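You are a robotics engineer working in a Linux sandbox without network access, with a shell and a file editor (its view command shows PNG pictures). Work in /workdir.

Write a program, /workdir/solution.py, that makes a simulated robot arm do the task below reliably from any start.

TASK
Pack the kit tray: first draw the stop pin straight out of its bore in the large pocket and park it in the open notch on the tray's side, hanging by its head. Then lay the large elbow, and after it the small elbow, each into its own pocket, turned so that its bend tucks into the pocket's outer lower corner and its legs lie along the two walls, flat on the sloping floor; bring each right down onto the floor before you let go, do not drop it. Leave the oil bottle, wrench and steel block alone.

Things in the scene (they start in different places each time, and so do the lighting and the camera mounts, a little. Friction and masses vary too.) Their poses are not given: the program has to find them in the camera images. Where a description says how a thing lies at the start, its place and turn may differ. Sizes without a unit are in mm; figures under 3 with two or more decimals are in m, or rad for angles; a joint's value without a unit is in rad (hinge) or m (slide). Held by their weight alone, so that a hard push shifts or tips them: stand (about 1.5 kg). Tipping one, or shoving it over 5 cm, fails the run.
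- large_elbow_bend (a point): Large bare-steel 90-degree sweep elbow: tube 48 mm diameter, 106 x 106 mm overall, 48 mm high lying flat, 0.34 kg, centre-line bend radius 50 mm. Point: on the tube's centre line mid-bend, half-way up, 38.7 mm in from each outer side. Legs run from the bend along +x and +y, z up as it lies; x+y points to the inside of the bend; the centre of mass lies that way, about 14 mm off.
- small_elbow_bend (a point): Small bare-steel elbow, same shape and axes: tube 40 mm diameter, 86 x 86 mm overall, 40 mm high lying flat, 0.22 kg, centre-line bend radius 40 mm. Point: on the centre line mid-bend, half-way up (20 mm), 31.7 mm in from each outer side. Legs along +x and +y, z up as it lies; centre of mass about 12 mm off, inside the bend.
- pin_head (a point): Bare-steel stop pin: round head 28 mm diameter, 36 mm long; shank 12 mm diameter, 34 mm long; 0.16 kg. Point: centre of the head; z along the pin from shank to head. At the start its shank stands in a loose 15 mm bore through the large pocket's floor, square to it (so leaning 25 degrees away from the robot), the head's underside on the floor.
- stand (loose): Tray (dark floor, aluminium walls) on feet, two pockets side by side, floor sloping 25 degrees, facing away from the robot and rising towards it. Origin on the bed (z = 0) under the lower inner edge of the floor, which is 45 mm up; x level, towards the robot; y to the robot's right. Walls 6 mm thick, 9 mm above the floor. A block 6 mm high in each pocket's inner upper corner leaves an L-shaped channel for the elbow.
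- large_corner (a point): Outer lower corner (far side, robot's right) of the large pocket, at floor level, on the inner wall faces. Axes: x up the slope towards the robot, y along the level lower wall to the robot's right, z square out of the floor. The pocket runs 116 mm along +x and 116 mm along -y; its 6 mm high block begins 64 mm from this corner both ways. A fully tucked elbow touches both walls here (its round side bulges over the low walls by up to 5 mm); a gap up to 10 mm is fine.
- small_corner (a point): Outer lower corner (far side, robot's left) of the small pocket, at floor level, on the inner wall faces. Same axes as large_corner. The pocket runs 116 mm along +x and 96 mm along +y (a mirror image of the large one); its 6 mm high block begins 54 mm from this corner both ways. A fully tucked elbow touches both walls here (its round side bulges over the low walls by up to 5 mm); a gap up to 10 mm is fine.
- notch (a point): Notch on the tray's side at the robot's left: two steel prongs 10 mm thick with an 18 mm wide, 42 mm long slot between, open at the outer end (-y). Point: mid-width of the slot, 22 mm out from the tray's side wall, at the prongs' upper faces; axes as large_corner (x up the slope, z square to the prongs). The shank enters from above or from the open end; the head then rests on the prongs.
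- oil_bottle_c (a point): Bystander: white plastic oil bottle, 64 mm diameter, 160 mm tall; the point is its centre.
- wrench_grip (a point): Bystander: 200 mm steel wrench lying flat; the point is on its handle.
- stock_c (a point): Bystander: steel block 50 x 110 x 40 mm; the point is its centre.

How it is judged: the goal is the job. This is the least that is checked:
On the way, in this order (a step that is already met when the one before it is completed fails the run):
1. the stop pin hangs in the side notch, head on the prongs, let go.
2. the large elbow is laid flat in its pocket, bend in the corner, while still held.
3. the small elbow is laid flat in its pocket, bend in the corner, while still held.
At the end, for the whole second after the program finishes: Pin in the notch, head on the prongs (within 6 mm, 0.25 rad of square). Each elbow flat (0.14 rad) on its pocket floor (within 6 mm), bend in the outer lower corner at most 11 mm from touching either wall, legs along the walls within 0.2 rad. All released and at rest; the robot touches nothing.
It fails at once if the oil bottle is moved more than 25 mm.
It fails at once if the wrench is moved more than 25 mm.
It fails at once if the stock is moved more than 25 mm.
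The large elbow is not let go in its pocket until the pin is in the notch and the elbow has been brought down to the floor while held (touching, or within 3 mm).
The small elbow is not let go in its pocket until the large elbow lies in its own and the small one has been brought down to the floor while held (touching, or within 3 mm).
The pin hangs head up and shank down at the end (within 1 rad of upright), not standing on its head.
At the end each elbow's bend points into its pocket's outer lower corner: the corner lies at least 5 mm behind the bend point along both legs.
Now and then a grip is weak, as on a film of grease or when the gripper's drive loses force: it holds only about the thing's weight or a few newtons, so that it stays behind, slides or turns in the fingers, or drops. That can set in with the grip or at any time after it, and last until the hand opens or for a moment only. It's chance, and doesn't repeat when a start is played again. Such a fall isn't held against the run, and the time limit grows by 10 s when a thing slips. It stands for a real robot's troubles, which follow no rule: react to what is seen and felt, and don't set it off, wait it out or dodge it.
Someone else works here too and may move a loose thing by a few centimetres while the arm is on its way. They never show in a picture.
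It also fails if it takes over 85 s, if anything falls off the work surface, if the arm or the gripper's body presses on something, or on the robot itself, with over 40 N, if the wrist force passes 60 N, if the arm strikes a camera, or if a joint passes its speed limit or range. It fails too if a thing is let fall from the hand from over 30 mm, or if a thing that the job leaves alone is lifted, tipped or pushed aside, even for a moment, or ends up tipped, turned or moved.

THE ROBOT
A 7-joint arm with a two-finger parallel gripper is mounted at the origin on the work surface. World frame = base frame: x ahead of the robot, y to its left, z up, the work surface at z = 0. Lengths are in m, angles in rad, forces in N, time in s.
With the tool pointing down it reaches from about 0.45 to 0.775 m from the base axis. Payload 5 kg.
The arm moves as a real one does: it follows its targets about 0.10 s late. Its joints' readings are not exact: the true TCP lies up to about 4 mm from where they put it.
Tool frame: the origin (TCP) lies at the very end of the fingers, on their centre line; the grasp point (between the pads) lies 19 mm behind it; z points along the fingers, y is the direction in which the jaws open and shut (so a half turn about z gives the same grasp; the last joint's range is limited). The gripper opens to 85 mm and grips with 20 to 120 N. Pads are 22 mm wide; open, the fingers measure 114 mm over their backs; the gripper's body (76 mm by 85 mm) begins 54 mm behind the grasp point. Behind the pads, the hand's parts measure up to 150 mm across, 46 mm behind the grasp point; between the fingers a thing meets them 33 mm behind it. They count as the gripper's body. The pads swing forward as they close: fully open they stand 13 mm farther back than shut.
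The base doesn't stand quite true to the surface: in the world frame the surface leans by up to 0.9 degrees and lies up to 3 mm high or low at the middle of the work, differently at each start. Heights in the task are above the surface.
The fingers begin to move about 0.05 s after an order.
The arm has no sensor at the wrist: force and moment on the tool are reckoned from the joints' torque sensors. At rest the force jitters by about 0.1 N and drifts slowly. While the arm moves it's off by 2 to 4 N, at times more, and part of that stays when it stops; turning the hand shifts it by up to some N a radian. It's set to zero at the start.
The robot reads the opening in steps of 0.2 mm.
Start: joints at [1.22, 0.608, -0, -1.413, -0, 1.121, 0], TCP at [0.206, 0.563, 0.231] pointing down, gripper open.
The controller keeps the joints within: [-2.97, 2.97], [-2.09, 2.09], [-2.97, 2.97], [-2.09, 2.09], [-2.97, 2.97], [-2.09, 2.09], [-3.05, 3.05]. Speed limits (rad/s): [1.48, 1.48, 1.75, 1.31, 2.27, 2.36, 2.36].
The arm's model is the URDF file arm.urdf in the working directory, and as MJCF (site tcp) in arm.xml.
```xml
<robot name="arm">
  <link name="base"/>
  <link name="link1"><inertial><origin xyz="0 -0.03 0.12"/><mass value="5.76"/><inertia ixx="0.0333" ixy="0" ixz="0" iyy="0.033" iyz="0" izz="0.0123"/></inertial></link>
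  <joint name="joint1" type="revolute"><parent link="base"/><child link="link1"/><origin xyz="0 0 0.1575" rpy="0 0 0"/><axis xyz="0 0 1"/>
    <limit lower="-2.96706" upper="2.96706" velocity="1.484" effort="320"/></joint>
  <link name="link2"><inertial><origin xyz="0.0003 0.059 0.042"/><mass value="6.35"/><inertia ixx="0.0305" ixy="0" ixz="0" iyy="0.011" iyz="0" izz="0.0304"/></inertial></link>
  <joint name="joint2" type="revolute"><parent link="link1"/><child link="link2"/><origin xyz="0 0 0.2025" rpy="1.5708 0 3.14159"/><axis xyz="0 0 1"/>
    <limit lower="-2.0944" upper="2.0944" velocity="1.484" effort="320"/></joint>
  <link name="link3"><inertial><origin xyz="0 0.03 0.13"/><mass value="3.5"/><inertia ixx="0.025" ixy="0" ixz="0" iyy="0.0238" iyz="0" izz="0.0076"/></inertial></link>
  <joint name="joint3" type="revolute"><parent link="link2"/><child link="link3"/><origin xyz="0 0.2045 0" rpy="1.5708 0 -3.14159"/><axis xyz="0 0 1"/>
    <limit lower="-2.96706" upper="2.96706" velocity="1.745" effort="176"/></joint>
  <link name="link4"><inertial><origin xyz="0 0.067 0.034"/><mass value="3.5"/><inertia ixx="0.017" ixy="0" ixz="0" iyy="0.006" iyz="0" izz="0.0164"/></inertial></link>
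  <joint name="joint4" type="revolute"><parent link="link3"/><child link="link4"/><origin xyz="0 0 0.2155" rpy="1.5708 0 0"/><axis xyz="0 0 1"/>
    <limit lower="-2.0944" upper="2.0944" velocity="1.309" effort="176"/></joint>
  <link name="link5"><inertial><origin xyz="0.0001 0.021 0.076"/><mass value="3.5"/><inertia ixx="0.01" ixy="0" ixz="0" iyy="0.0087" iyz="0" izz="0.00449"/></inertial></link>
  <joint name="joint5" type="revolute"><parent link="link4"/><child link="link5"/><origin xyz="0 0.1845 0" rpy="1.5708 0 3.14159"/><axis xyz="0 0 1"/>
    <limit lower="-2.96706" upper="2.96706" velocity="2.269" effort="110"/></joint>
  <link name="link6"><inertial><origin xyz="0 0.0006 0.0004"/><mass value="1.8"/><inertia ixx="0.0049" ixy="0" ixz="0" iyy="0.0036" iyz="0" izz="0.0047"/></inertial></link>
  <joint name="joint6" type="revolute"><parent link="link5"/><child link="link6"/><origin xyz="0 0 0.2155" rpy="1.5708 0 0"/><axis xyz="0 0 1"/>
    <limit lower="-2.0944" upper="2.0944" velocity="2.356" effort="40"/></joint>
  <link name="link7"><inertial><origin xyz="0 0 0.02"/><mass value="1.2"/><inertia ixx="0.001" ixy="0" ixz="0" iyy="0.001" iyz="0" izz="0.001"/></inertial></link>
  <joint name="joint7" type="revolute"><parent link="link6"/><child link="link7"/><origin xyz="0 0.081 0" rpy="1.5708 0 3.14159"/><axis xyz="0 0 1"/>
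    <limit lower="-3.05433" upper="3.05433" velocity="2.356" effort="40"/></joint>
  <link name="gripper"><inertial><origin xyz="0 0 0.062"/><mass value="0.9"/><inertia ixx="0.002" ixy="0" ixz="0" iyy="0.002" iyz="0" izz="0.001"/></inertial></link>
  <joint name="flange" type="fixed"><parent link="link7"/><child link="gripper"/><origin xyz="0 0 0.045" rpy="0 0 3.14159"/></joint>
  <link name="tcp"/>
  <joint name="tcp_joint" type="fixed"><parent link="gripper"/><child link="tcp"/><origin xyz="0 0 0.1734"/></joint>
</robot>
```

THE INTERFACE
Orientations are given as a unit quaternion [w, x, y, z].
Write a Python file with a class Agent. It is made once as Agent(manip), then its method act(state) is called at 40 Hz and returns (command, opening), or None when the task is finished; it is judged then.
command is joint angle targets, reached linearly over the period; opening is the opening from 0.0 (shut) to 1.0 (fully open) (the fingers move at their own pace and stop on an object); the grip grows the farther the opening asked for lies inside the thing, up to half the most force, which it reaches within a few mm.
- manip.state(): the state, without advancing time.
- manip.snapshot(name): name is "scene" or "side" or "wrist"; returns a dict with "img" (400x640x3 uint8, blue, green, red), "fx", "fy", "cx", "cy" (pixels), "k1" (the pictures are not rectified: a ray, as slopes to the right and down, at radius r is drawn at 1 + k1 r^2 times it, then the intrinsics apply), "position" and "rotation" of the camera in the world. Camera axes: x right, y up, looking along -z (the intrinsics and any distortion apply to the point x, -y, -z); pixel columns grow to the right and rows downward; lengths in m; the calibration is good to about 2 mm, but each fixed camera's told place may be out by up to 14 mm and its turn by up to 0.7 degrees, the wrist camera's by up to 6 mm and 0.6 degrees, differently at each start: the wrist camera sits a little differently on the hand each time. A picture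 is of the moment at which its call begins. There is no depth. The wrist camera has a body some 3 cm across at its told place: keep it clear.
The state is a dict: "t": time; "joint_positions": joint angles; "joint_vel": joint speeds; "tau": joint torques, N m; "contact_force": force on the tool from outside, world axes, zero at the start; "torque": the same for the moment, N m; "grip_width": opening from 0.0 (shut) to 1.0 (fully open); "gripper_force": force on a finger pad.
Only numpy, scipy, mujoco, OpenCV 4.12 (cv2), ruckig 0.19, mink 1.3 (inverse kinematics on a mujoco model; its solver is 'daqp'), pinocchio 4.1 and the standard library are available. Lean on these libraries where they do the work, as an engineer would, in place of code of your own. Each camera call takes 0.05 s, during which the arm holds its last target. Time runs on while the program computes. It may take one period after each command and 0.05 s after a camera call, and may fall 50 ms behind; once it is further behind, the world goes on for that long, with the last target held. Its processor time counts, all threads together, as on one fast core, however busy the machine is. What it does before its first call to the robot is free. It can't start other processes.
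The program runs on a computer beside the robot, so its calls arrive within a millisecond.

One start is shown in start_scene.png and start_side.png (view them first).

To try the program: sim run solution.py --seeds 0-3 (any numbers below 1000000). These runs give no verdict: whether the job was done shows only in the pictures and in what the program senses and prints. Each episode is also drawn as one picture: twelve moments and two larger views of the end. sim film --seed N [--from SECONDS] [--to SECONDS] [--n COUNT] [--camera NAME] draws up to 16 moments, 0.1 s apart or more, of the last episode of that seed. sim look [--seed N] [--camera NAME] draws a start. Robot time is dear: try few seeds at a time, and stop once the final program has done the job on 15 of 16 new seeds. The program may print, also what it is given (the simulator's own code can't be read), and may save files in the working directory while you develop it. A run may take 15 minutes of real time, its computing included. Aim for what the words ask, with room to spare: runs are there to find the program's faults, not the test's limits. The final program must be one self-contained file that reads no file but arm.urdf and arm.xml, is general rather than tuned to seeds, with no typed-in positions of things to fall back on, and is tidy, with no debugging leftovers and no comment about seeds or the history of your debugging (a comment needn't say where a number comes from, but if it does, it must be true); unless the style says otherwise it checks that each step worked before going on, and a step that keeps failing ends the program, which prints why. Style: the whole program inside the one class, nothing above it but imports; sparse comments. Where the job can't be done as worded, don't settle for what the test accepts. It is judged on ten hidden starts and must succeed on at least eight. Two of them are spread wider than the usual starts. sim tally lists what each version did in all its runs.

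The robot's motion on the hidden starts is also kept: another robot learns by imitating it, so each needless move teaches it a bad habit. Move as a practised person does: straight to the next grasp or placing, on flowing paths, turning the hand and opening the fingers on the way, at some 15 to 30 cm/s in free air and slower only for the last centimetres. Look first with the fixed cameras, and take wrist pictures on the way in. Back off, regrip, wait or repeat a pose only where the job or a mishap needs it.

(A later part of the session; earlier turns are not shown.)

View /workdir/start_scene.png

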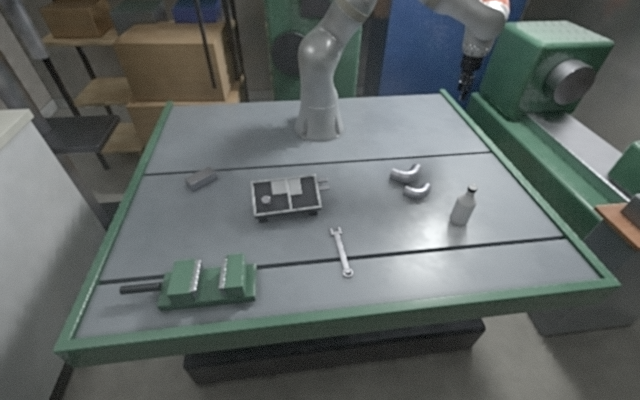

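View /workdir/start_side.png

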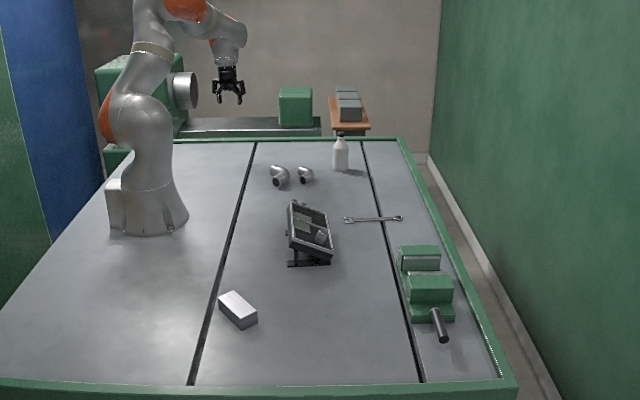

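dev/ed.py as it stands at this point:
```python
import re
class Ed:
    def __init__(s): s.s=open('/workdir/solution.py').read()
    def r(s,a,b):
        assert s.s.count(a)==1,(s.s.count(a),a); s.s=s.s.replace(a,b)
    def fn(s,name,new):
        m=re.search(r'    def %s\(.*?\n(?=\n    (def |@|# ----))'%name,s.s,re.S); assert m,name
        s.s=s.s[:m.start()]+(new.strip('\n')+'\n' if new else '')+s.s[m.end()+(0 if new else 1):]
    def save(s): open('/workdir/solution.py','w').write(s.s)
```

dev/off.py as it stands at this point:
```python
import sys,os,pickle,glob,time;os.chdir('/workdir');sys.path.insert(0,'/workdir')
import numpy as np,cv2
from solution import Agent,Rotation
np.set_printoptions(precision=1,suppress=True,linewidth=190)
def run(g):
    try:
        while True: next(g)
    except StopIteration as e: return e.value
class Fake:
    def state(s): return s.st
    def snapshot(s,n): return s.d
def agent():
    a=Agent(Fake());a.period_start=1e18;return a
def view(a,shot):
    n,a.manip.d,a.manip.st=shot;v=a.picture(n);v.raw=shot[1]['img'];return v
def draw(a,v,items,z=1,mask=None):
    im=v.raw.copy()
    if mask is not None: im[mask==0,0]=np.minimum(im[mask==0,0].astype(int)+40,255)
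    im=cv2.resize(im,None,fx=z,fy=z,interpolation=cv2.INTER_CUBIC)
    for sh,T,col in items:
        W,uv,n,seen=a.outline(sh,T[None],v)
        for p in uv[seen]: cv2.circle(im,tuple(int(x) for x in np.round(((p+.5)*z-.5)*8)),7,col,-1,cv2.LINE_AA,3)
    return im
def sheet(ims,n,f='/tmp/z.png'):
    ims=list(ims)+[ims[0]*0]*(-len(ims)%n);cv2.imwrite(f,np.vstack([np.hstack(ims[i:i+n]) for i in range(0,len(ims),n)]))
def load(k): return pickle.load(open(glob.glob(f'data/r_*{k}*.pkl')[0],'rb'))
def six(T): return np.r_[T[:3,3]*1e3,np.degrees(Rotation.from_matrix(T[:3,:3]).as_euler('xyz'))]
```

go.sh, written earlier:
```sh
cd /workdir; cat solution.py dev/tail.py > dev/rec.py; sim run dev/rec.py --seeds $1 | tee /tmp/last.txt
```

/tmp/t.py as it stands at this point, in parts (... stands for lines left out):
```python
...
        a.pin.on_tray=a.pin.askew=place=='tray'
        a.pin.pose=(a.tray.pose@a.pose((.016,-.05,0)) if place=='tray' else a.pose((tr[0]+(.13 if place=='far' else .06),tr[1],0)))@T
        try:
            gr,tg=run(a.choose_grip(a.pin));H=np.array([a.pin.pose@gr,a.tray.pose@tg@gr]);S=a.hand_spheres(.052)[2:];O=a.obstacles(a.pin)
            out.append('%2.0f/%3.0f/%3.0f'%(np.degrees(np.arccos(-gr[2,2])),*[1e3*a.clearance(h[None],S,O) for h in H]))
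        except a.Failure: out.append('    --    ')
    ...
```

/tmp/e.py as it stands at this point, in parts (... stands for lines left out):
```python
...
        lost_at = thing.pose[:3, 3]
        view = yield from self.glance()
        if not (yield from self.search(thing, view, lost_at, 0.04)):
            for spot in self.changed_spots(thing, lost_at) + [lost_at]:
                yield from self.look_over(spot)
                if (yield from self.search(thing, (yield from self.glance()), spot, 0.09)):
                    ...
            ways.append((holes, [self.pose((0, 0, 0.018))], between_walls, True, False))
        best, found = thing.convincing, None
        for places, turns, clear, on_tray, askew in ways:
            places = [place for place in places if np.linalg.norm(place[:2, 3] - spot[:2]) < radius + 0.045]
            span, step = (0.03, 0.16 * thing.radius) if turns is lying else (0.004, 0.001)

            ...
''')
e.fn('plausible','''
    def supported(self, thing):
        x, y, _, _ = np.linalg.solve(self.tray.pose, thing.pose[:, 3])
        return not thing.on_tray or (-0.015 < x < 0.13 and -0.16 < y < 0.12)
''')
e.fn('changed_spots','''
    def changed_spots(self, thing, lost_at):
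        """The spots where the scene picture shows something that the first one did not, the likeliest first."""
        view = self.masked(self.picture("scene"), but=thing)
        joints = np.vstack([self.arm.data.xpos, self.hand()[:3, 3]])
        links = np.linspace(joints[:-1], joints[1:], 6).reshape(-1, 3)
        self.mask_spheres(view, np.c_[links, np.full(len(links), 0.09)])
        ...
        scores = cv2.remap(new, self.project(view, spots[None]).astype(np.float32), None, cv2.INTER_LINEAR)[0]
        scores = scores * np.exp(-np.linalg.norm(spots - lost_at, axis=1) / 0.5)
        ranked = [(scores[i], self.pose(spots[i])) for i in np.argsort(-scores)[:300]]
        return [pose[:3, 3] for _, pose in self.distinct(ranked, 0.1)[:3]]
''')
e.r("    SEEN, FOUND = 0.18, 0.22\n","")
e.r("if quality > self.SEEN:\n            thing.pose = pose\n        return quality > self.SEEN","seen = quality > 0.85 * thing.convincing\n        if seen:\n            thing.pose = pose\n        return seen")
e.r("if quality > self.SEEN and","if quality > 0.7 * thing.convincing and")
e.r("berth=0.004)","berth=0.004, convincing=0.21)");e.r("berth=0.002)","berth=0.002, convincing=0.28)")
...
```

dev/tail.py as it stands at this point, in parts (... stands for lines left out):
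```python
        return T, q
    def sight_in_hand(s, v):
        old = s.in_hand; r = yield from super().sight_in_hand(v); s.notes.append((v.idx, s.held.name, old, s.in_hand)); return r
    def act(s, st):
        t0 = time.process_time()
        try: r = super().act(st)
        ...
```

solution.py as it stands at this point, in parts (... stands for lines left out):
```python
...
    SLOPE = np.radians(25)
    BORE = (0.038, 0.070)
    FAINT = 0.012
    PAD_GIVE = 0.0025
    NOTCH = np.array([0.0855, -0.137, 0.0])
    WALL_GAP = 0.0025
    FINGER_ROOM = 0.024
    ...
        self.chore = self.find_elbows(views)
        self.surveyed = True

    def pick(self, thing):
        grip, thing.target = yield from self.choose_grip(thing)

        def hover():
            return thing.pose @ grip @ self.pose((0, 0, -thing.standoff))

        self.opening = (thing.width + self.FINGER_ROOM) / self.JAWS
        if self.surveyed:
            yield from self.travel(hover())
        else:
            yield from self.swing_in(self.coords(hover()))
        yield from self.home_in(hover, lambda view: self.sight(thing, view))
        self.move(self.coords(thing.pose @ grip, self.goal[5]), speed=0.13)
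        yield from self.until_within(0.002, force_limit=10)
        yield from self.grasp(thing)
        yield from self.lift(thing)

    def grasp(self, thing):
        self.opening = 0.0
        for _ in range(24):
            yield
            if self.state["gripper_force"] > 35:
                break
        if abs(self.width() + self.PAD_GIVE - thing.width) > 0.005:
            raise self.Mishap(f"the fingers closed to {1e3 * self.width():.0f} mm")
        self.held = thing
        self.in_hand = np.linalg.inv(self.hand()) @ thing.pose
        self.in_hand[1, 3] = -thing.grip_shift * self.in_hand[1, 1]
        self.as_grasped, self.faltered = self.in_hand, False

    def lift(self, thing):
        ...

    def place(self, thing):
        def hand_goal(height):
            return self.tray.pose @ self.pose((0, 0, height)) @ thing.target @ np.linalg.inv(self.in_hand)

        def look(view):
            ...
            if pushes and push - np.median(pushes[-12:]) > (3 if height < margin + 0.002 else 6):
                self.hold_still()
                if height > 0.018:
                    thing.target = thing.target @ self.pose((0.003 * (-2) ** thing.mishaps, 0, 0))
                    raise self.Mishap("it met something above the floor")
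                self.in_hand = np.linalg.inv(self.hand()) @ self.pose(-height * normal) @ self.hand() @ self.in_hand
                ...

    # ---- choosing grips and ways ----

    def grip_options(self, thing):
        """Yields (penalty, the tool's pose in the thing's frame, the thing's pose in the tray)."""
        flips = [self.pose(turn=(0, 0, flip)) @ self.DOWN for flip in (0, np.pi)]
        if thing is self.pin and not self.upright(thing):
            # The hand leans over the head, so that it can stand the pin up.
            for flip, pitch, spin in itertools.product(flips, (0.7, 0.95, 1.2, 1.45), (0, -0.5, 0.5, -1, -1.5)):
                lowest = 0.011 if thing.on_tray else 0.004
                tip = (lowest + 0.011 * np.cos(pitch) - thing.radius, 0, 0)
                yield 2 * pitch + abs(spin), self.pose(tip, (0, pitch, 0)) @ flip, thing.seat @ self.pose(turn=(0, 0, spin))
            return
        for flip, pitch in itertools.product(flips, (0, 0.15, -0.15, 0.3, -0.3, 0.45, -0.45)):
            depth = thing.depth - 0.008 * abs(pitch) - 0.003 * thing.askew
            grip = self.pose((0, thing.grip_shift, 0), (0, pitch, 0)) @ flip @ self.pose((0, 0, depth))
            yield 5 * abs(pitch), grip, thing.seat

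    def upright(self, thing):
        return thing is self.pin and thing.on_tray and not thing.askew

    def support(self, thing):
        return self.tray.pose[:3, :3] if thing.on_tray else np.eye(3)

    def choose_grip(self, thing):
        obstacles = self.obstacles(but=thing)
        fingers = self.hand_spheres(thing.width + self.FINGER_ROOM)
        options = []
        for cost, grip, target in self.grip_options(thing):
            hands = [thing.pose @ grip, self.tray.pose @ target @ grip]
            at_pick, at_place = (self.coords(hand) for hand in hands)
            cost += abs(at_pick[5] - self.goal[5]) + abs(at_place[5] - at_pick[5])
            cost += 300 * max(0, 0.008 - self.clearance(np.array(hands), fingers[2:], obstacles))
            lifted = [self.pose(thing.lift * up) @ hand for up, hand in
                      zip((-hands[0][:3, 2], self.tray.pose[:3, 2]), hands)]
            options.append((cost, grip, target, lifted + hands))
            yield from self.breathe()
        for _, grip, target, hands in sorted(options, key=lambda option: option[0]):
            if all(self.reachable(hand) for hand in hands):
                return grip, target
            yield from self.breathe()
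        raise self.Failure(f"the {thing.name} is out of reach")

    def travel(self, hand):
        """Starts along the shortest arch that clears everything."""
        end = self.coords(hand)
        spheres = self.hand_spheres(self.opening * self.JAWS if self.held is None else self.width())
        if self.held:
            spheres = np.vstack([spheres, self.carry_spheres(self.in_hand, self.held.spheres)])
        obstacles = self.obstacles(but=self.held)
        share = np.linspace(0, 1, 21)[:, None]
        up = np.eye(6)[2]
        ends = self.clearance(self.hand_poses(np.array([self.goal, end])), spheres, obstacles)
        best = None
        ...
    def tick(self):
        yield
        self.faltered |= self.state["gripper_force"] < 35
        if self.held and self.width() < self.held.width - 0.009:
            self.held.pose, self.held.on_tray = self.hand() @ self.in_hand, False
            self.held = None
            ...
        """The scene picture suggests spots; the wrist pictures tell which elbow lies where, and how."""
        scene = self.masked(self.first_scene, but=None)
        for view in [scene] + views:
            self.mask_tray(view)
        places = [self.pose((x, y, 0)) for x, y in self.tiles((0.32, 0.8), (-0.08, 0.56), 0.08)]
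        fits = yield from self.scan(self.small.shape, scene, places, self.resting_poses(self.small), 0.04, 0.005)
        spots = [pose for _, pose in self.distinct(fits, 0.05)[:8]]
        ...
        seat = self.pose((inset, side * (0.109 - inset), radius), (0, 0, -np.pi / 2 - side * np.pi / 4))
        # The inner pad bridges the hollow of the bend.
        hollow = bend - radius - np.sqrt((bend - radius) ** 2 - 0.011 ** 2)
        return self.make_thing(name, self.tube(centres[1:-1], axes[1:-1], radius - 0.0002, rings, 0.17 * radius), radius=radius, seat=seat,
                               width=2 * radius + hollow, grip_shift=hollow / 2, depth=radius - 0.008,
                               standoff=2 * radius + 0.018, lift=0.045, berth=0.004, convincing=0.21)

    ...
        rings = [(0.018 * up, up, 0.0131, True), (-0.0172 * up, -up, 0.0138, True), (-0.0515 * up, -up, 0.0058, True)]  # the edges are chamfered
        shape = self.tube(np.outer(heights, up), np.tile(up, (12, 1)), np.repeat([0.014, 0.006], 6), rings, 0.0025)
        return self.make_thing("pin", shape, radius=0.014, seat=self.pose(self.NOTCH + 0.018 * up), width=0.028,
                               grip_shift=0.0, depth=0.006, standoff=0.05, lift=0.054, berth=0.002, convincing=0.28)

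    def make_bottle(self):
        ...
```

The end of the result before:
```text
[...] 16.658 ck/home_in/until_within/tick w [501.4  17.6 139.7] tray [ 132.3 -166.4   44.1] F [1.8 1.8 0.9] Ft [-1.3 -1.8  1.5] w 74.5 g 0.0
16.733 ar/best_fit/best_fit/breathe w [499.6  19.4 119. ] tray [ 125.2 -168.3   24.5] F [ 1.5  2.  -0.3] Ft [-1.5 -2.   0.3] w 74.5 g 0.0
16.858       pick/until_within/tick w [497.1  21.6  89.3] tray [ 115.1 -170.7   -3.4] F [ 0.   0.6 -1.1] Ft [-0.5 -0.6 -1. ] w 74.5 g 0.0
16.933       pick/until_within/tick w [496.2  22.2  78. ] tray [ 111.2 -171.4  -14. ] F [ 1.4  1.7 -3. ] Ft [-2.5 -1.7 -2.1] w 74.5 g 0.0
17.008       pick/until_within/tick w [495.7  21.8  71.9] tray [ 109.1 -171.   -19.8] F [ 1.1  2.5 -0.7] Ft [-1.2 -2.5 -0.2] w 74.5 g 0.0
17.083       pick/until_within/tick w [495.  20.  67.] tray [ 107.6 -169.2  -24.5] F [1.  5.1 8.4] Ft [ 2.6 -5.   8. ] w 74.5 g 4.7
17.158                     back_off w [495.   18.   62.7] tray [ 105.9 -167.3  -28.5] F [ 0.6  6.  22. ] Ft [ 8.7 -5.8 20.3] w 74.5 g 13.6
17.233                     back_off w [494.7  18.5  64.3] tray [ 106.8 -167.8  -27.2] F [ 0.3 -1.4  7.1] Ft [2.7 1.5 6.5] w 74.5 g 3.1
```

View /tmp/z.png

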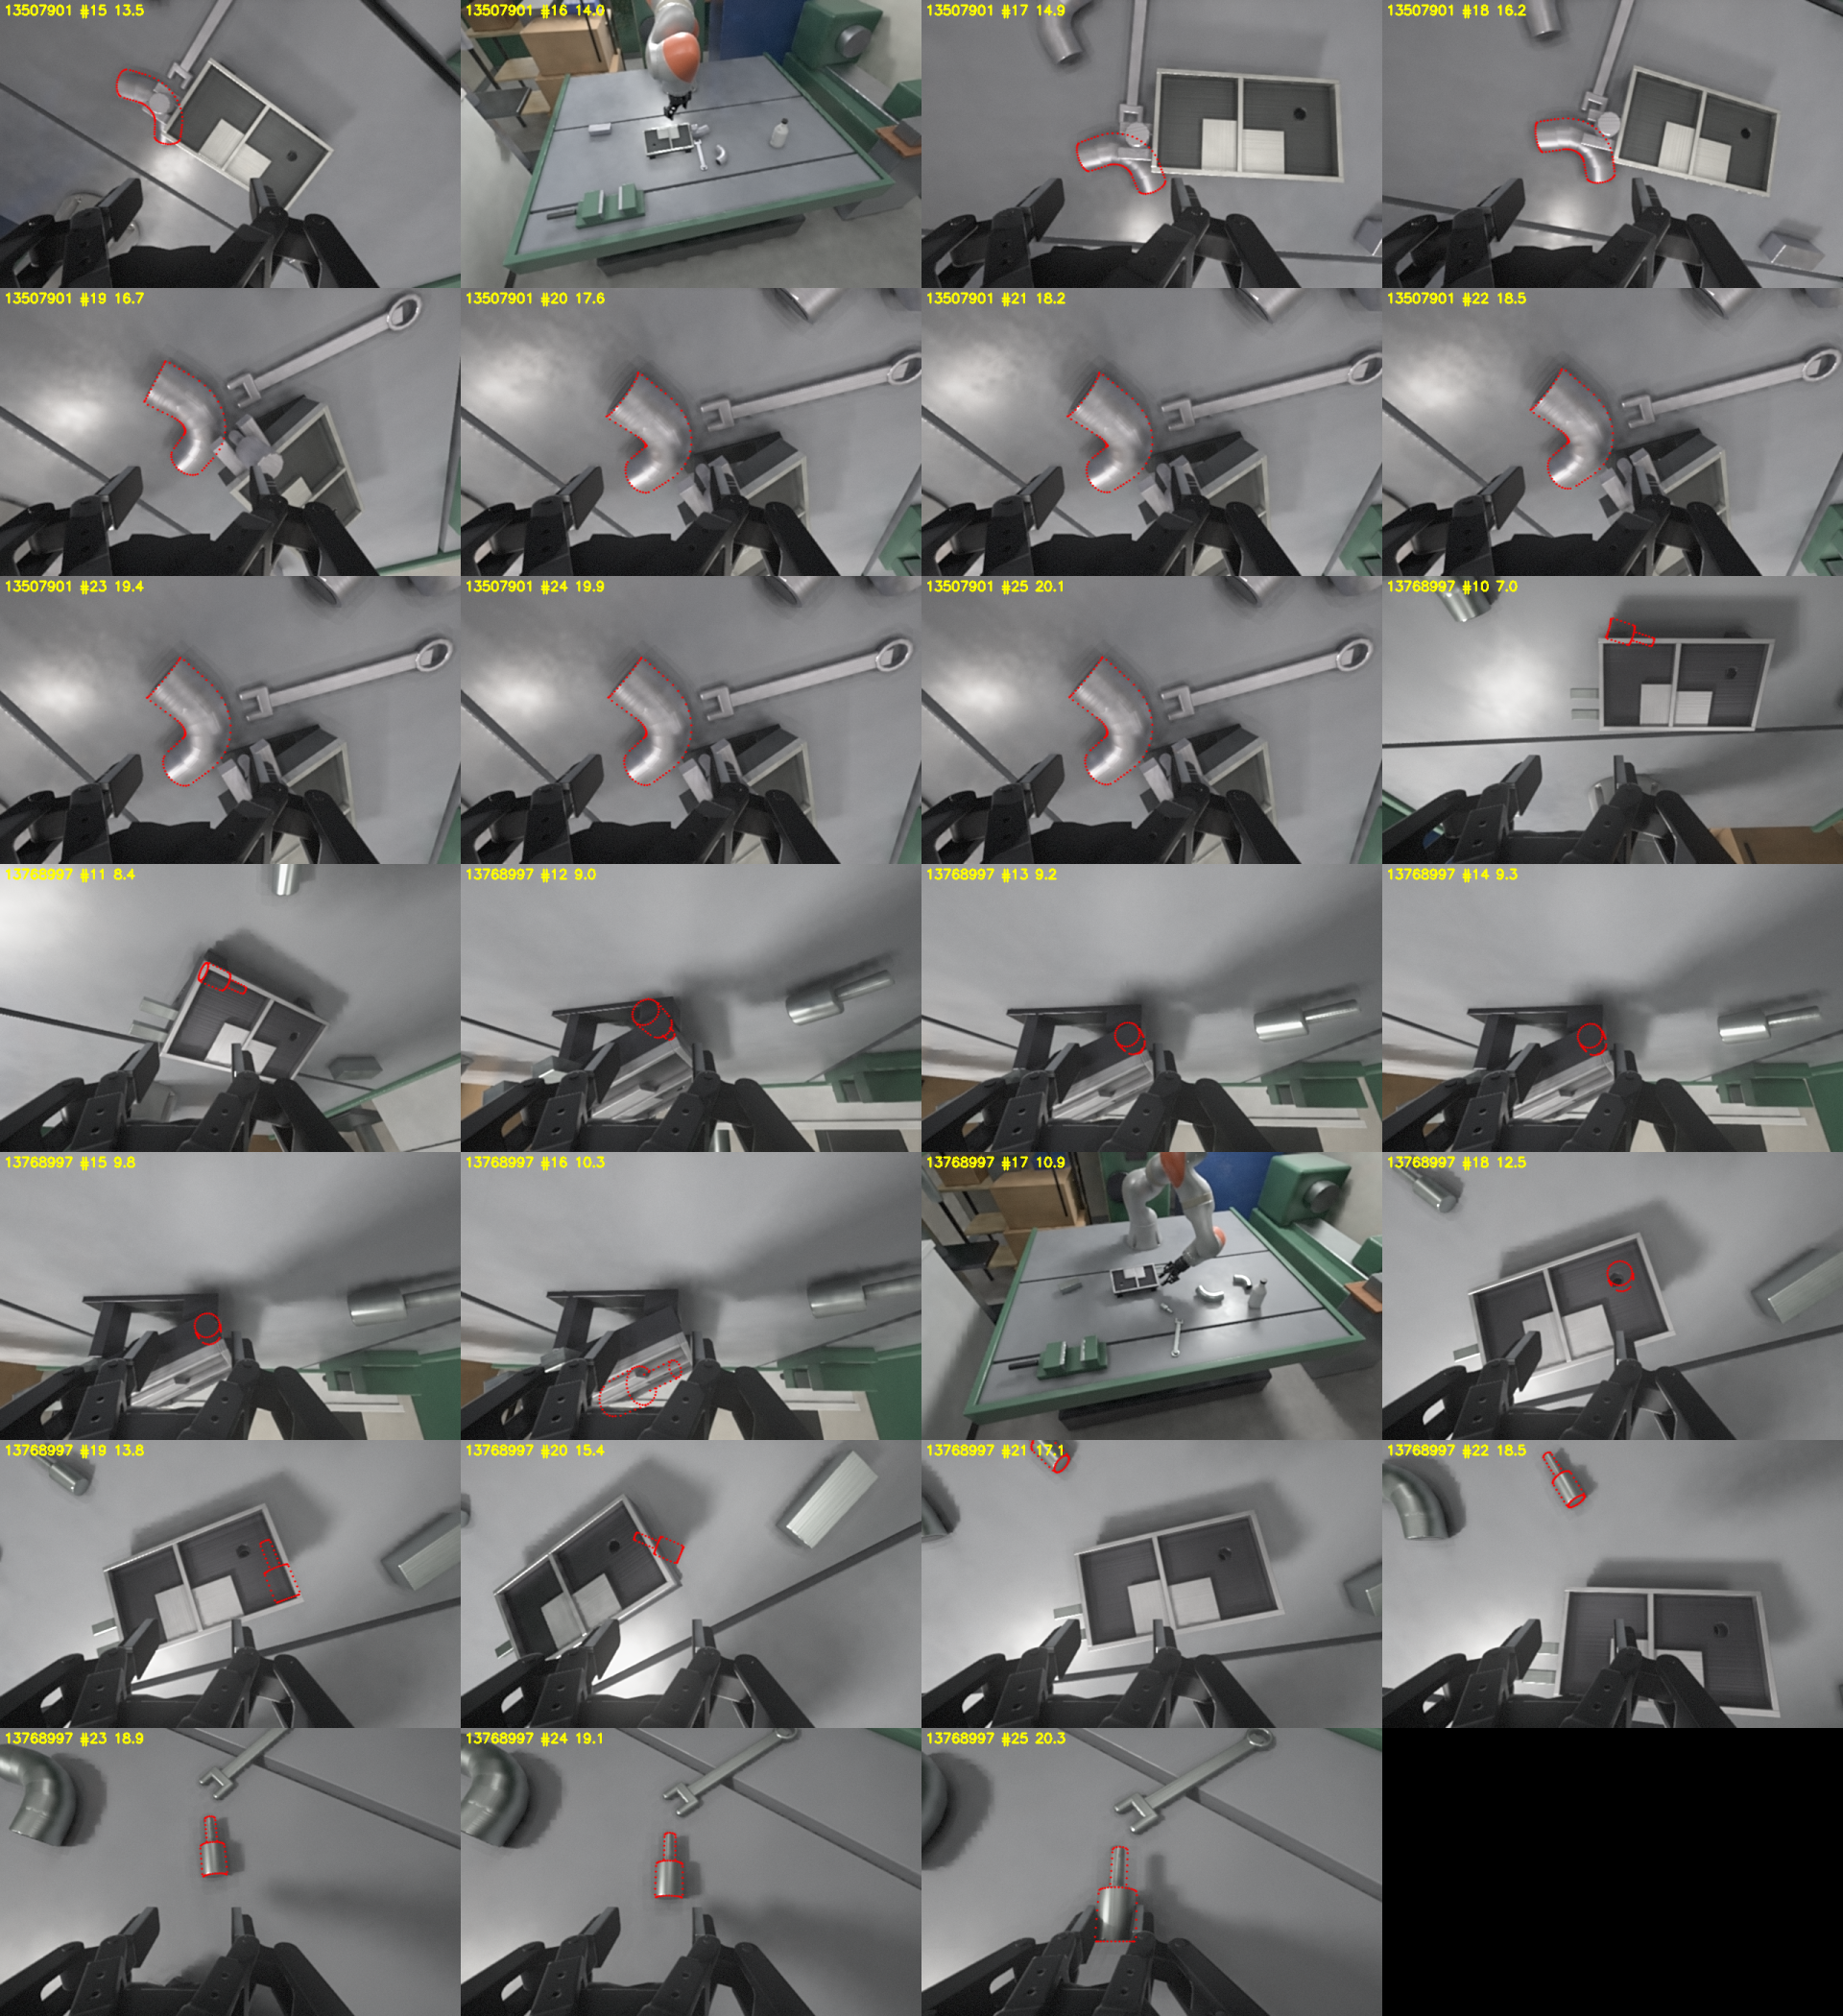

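```bash
cd /workdir; export OPENBLAS_NUM_THREADS=1; cat > /tmp/e.py <<'E'
import sys;sys.path.insert(0,'dev')
from ed import Ed
e=Ed()
e.fn('pick','''
    def pick(self, thing):
        def hover():
            return thing.pose @ thing.grip.pose @ self.pose((0, 0, -thing.standoff))

        def look(view):
            seen = yield from self.sight(thing, view)
            if self.grip_room(thing, thing.grip) < min(0.0, thing.grip.room - 0.004):
                yield from self.choose_grip(thing)
                yield from self.travel(hover())
            return seen

        yield from self.choose_grip(thing)
        self.opening = (thing.width + self.FINGER_ROOM) / self.JAWS
        if self.surveyed:
            yield from self.travel(hover())
        else:
            yield from self.swing_in(self.coords(hover()))
        yield from self.home_in(hover, look)
        self.move(self.coords(thing.pose @ thing.grip.pose, self.goal[5]), speed=0.13)
        yield from self.until_within(0.002, force_limit=10)
        yield from self.grasp(thing)
        yield from self.lift(thing)
''')
e.r("        self.in_hand[1, 3] = -thing.grip_shift * self.in_hand[1, 1]\n","        self.in_hand[1, 3] = np.linalg.inv(thing.grip.pose)[1, 3]  # the jaws centre it\n")
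e.r("abs(self.width() + self.PAD_GIVE - thing.width) > 0.005","not -0.008 < self.width() - thing.width < 0.002")
e.r("    PAD_GIVE = 0.0025\n","")
e.r("self.held.width - 0.009","self.held.width - 0.011")
e.r("@ thing.target @ np.linalg","@ thing.grip.seat @ np.linalg")
e.r("thing.target = thing.target @ self.pose((0.003 * (-2) ** thing.mishaps, 0, 0))","thing.grip.seat = self.pose((0.003 * (-1) ** thing.mishaps, 0, 0)) @ thing.grip.seat")
e.r("thing.grip.seat = self.pose((0.003 * (-1) ** thing.mishaps, 0, 0)) @ thing.grip.seat","thing.grip.seat[0, 3] = thing.seat[0, 3] + 0.003 * (-1) ** thing.mishaps")
e.fn('grip_options','''
    def grip_options(self, thing):
        """Yields (penalty, the tool's pose in the thing's frame, the thing's pose in the tray)."""
        flips = [self.pose(turn=(0, 0, flip)) @ self.DOWN for flip in (0, np.pi)]
        if thing is self.pin and not self.upright(thing):
            # The hand leans over the head, so that it can stand the pin up.
            for flip, pitch, spin in itertools.product(flips, (0.7, 0.95, 1.2, 1.45), (0, -0.5, 0.5, -1, -1.5)):
                lowest = 0.011 if thing.on_tray else 0.004
                tip = (lowest + 0.011 * np.cos(pitch) - thing.radius, 0, 0)
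                seat = thing.seat @ self.pose(turn=(0, 0, spin))
                yield 2 * pitch + abs(spin), self.pose(tip, (0, pitch, 0)) @ flip, seat
            return
        for (penalty, hold), flip, pitch in itertools.product(thing.holds, flips, (0, 0.15, -0.15, 0.3, -0.3, 0.45, -0.45)):
            depth = thing.depth - 0.008 * abs(pitch) - 0.003 * thing.askew
            grip = hold @ self.pose(turn=(0, pitch, 0)) @ flip @ self.pose((0, 0, depth))
            yield penalty + 5 * abs(pitch), grip, thing.seat.copy()
''')
e.fn('choose_grip','''
    def choose_grip(self, thing):
        """Of the grips that are clear and within reach at both ends, takes the one with the least turning."""
        grips = []
        for penalty, pose, seat in self.grip_options(thing):
            hands = [thing.pose @ pose, self.tray.pose @ seat @ pose]
            yaws = [self.goal[5]] + [self.coords(hand)[5] for hand in hands]
            cost = penalty + abs(np.diff(yaws)).sum()
            hands += [hands[0] @ self.pose((0, 0, -thing.standoff)), self.pose(thing.lift * self.tray.pose[:3, 2]) @ hands[1]]
            grips.append(SimpleNamespace(pose=pose, seat=seat, hands=hands, cost=cost))
        best = None
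        for grip in sorted(grips, key=lambda grip: grip.cost):
            if best and grip.cost > best.cost:
                break
            yield from self.breathe()
            grip.room = self.grip_room(thing, grip)
            grip.cost += 400 * max(0, 0.01 - grip.room)
            if grip.room > -0.005 and (not best or grip.cost < best.cost) and all(map(self.reachable, grip.hands[::-1])):
                best = grip
        if not best:
            raise self.Failure(f"the {thing.name} lies where the hand cannot get at it")
        thing.grip = best

    def grip_room(self, thing, grip):
        approach = [thing.pose @ grip.pose @ self.pose((0, 0, -back)) for back in np.linspace(0, thing.standoff, 4)]
        hands = np.array(approach + [self.tray.pose @ grip.seat @ grip.pose])
        return self.clearance(hands, self.hand_spheres(thing.width + self.FINGER_ROOM)[2:], self.obstacles(but=thing))
''')
e.r("width=2 * radius + hollow, grip_shift=hollow / 2,","width=2 * radius + hollow, holds=holds,")
e.r("grip_shift=0.0,","holds=[(0, np.eye(4))],")
e.r('''        return self.make_thing(name, self.tube(centres[1:-1]''','''        holds = [(0, self.pose((0, hollow / 2, 0)))]
        holds += [(5, self.pose(centres[i] + 0.004 * self.UP, (0, 0, angle[i]))) for i in (4, -5)]
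        return self.make_thing(name, self.tube(centres[1:-1]''')
e.r("        x, y, _, _ = np.linalg.solve(self.tray.pose, thing.pose[:, 3])\n        return not thing.on_tray or (-0.015 < x < 0.13 and -0.16 < y < 0.12)","""        x, y, _, _ = np.linalg.solve(self.tray.pose, thing.pose[:, 3])
        if thing.on_tray:
            return -0.015 < x < 0.13 and -0.16 < y < 0.12
        return not (-0.035 < x < 0.1 and abs(y) < 0.125)""")
e.r("radius + 0.045]","radius + (0.15 if on_tray else 0.045)]")
e.r('''        joints = np.vstack([self.arm''','''        self.mask_tray(view)
        joints = np.vstack([self.arm''')
e.r("self.changed_spots(thing, lost_at) + [lost_at]","self.changed_spots(thing, lost_at)")
e.r("        return [pose[:3, 3] for _, pose in self.distinct(ranked, 0.1)[:3]]","""        spots = [pose[:3, 3] for _, pose in self.distinct(ranked, 0.1)[:3]]
        return [spots[0], lost_at, self.carry(self.tray.pose, np.array([[0.03, 0, 0]]))[0], *spots[1:]]""")
e.r("        seen = quality > 0.85","        if thing is self.pin and not self.upright(thing):\n            quality *= self.roundness(thing.shape, pose, view)\n        seen = quality > 0.85")
e.save()
E
python /tmp/e.py
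python - <<'E'
s=open('/workdir/dev/tail.py').read()
s=s.replace("    def act(s, st):","""    def choose_grip(s, t):
        yield from super().choose_grip(t); g = t.grip
        print('   grip', t.name, 'room %.0f' % (g.room * 1e3), 'at', g.pose[:3, 3] * 1e3, 'pitch %.0f' % np.degrees(np.arccos(min(1, -g.pose[2, 2]))), 'thing', t.pose[:3, 3] * 1e3)
    def weigh_spot(s, e, spot, views):
        r = yield from super().weigh_spot(e, spot, views); s.__dict__.setdefault('ev', []).append((round(100 * r[0]), e.name[0], int(r[1][0, 3] * 100), int(r[1][1, 3] * 100)))
        if len(s.ev) == 16: print('   evidence t=%.1f' % s.state['t'], sorted(set(s.ev))[::-1][:7])
        return r
    def act(s, st):""",1)
open('/workdir/dev/tail.py','w').write(s)
E
cat > dev/plot.py <<'E'
import sys;sys.path.insert(0,'dev')
from off import *
ims=[]
for k in sys.argv[1:]:
    r=load(k);a=agent();L=[x for x in r['log'] if x[1] is not None];t=np.array([x[0]['t'] for x in L]);P=[]
    for x in L: a.state=x[0];P.append(a.hand()[:3,3])
    P=np.array(P);V=np.linalg.norm(np.gradient(P,t,axis=0),axis=1);Q=abs(np.array([x[0]['joint_vel'] for x in L]))/a.SPEED_LIMITS
    im=np.full((330,1800,3),255,'u1');sx=1800/max(26,t[-1])
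    for y in(.1,.2,.3): cv2.line(im,(0,int(320-y*800)),(1800,int(320-y*800)),(220,220,220))
    for s in range(int(t[-1])+1): cv2.putText(im,str(s),(int(s*sx),12),0,.4,(0,0,0))
    for y,c in((V*800,(255,0,0)),(P[:,2]*800,(0,160,0)),(np.array([x[0]['grip_width'] for x in L])*60,(0,0,0)),(Q.max(1)*300,(150,150,255))):
        cv2.polylines(im,[np.c_[t*sx,320-y].astype('i4')],False,c,1,cv2.LINE_AA)
    ims.append(im);print(k,Q.max(0)*100,t[Q.argmax(0)],'gaps',[(round(t[i],1),round(d,3),L[i][2][-30:]) for i,d in enumerate(np.diff(t)) if abs(d-.025)>.002 and abs(d-.075)>.002])
sheet(ims,1)
E
bash dev/go.sh 21-26 | grep -v drawn; python dev/plot.py $(grep key /tmp/last.txt | awk '{print $2}') | sed 's/np.float64//g'
```

View /tmp/z.png

```text
seed 21: ran (24.91 s, 0.26 s of it while the program computed)
  peaks (forces smoothed over 0.04 s; joint_speed as a share of its limit): {'wrist_N': 23.82, 'joint_speed': 0.8}
  printed:
       grip pin room 29 at [ 0.  0. -6.] pitch 0 thing [ 571.9 -278.3   76.5]
       evidence t=6.9 [(46, 'l', 38, 22), (44, 's', 53, 23), (34, 'l', 54, 25), (28, 's', 37, 24), (11, 'l', 50, -4), (10, 's', 68, 45), (10, 's', 32, 32)]
       grip large elbow room 25 at [  0.    1.2 -16. ] pitch 0 thing [386.7 224.5  23.3]
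       grip small elbow room 25 at [  0.    1.6 -12. ] pitch 0 thing [539.2 240.   17.9]
    The tray is packed.
    key 13585916
seed 22: ran (26.02 s, 0.1 s of it while the program computed)
  peaks (forces smoothed over 0.04 s; joint_speed as a share of its limit): {'wrist_N': 17.01, 'joint_speed': 0.54}
  printed:
       grip pin room 29 at [ 0.  0. -6.] pitch 0 thing [ 448.8 -351.5   78.2]
       evidence t=6.2 [(42, 's', 50, 21), (35, 'l', 66, 14), (35, 'l', 65, 14), (28, 'l', 48, 21), (19, 's', 65, 16), (16, 's', 65, 15), (11, 's', 61, 40)]
       grip large elbow room 25 at [  0.    1.2 -16. ] pitch 0 thing [659.9 145.8  20.9]
       grip small elbow room 25 at [  0.    1.6 -12. ] pitch 0 thing [502.8 215.8  22.5]
    The tray is packed.
    key 13616142
seed 23: ran (25.8 s, 0.1 s of it while the program computed)
  peaks (forces smoothed over 0.04 s; joint_speed as a share of its limit): {'wrist_N': 13.73, 'joint_speed': 0.7}; upsets: ['large_elbow was moved 27 mm at 9.9 s']
  printed:
       grip pin room 30 at [ 0.  0. -6.] pitch 0 thing [ 489.4 -318.5   76.5]
       evidence t=6.1 [(49, 'l', 68, 21), (46, 's', 51, 30), (45, 's', 51, 30), (28, 'l', 52, 32), (27, 'l', 52, 32), (23, 's', 68, 21), (12, 's', 68, 44)]
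       grip large elbow room 25 at [  0.    1.2 -16. ] pitch 0 thing [683.2 215.5  25.7]
       grip small elbow room 25 at [  0.    1.6 -12. ] pitch 0 thing [514.8 309.3  20.1]
    The tray is packed.
    key 13455884
seed 24: ran (22.32 s, 0.22 s of it while the program computed)
  peaks (forces smoothed over 0.04 s; joint_speed as a share of its limit): {'wrist_N': 16.16, 'joint_speed': 0.76}; upsets: ['large_elbow was moved 35 mm at 2.2 s']
  printed:
       grip pin room 29 at [ 0.  0. -6.] pitch 0 thing [ 514.7 -213.3   76.5]
       evidence t=7.0 [(38, 'l', 53, 14), (35, 's', 52, 13), (23, 's', 39, 20), (20, 's', 39, 20), (20, 'l', 41, 21), (16, 'l', 41, 21), (8, 's', 35, 29)]
       grip large elbow room 25 at [  0.    1.2 -16. ] pitch 0 thing [539.4 142.2  23.7]
    10.3 s, large elbow: the hand met resistance.
       grip large elbow room 25 at [  0.    1.2 -16. ] pitch 0 thing [539.1 143.7  23.3]
    13.1 s, large elbow: the fingers closed to 41 mm.
       grip large elbow room 25 at [  0.    1.2 -16. ] pitch 0 thing [547.4 154.3  24.6]
    15.8 s, large elbow: the fingers closed to 41 mm.
       grip large elbow room 25 at [  0.    1.2 -16. ] pitch 0 thing [560.7 165.7  23.3]
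    21.0 s, large elbow: the fingers closed to 41 mm.
    Stopped: the large elbow went wrong 4 times.
    key 13541596
seed 25: ran (24.45 s)
  peaks (forces smoothed over 0.04 s; joint_speed as a share of its limit): {'wrist_N': 22.44, 'joint_speed': 0.8}
  printed:
       grip pin room 29 at [ 0.  0. -6.] pitch 0 thing [ 558.1 -319.7   77.4]
       evidence t=6.8 [(57, 's', 51, 10), (57, 'l', 38, 24), (33, 's', 37, 23), (29, 'l', 52, 12), (20, 's', 36, 26), (13, 's', 65, 42), (13, 's', 31, 35)]
       grip large elbow room 25 at [  0.    1.2 -16. ] pitch 0 thing [385.9 245.8  23.9]
       grip small elbow room 25 at [  0.    1.6 -12. ] pitch 0 thing [519.  108.1  18.1]
    The tray is packed.
    key 13622930
seed 26: ran (24.28 s, 0.11 s of it while the program computed)
  peaks (forces smoothed over 0.04 s; joint_speed as a share of its limit): {'wrist_N': 18.65, 'joint_speed': 0.8}
  printed:
       grip pin room 29 at [ 0.  0. -6.] pitch 0 thing [ 621.1 -182.    78.2]
       evidence t=6.4 [(40, 'l', 53, 4), (38, 's', 43, 35), (37, 's', 42, 35), (25, 'l', 43, 36), (24, 's', 52, 6), (15, 's', 55, 3), (13, 's', 49, 0)]
       grip large elbow room 18 at [-43.4  22.7 -12. ] pitch 0 thing [534.3  49.3  22.9]
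       grip small elbow room 25 at [  0.    1.6 -12. ] pitch 0 thing [432.2 350.4  21.1]
    The tray is packed.
    key 13608371
6 run
13585916 [66.3 44.1 40.8 79.9 40.2 34.4 79.3] [10.2 14.2 10.7 14.2 10.7  9.5 10.5] gaps [((0.0), (0.125), 'st_look/find_tray/scan/breathe'), ((6.8), (0.083), 'lace/home_in/until_within/tick')]
13616142 [34.1 32.5  1.1 52.3 10.4 18.8 39.2] [19.3  6.6 19.2  6.7  4.4 21.6 19.4] gaps [((0.0), (0.125), 'st_look/find_tray/scan/breathe')]
13455884 [33.5 37.2  1.  68.2  8.3 18.6 22.7] [ 1.7 10.6 14.2 10.7  4.5 17.1 21.1] gaps [((0.0), (0.125), 'st_look/find_tray/scan/breathe')]
13541596 [36.2 26.  29.6 28.5 17.2 39.4 76. ] [19.2 19.5 19.2  6.4 19.2  9.4 19.3] gaps [((0.0), (0.125), 'st_look/find_tray/scan/breathe'), ((4.6), (0.083), 'pick/until_within/tick'), ((4.8), (0.083), 'pick/until_within/tick')]
13622930 [46.4 47.5  9.8 79.9 11.8 37.6 65.3] [10.3 14.6 10.3 17.1 10.7 20.3 10.3] gaps [((0.0), (0.125), 'st_look/find_tray/scan/breathe')]
13608371 [34.8 49.7 12.7 79.9 10.5 56.4 67.5] [16.8 12.8  9.6  9.5  9.7  9.5  9.5] gaps [((0.0), (0.125), 'st_look/find_tray/scan/breathe'), ((5.8), (0.083), 'lace/home_in/until_within/tick')]
```

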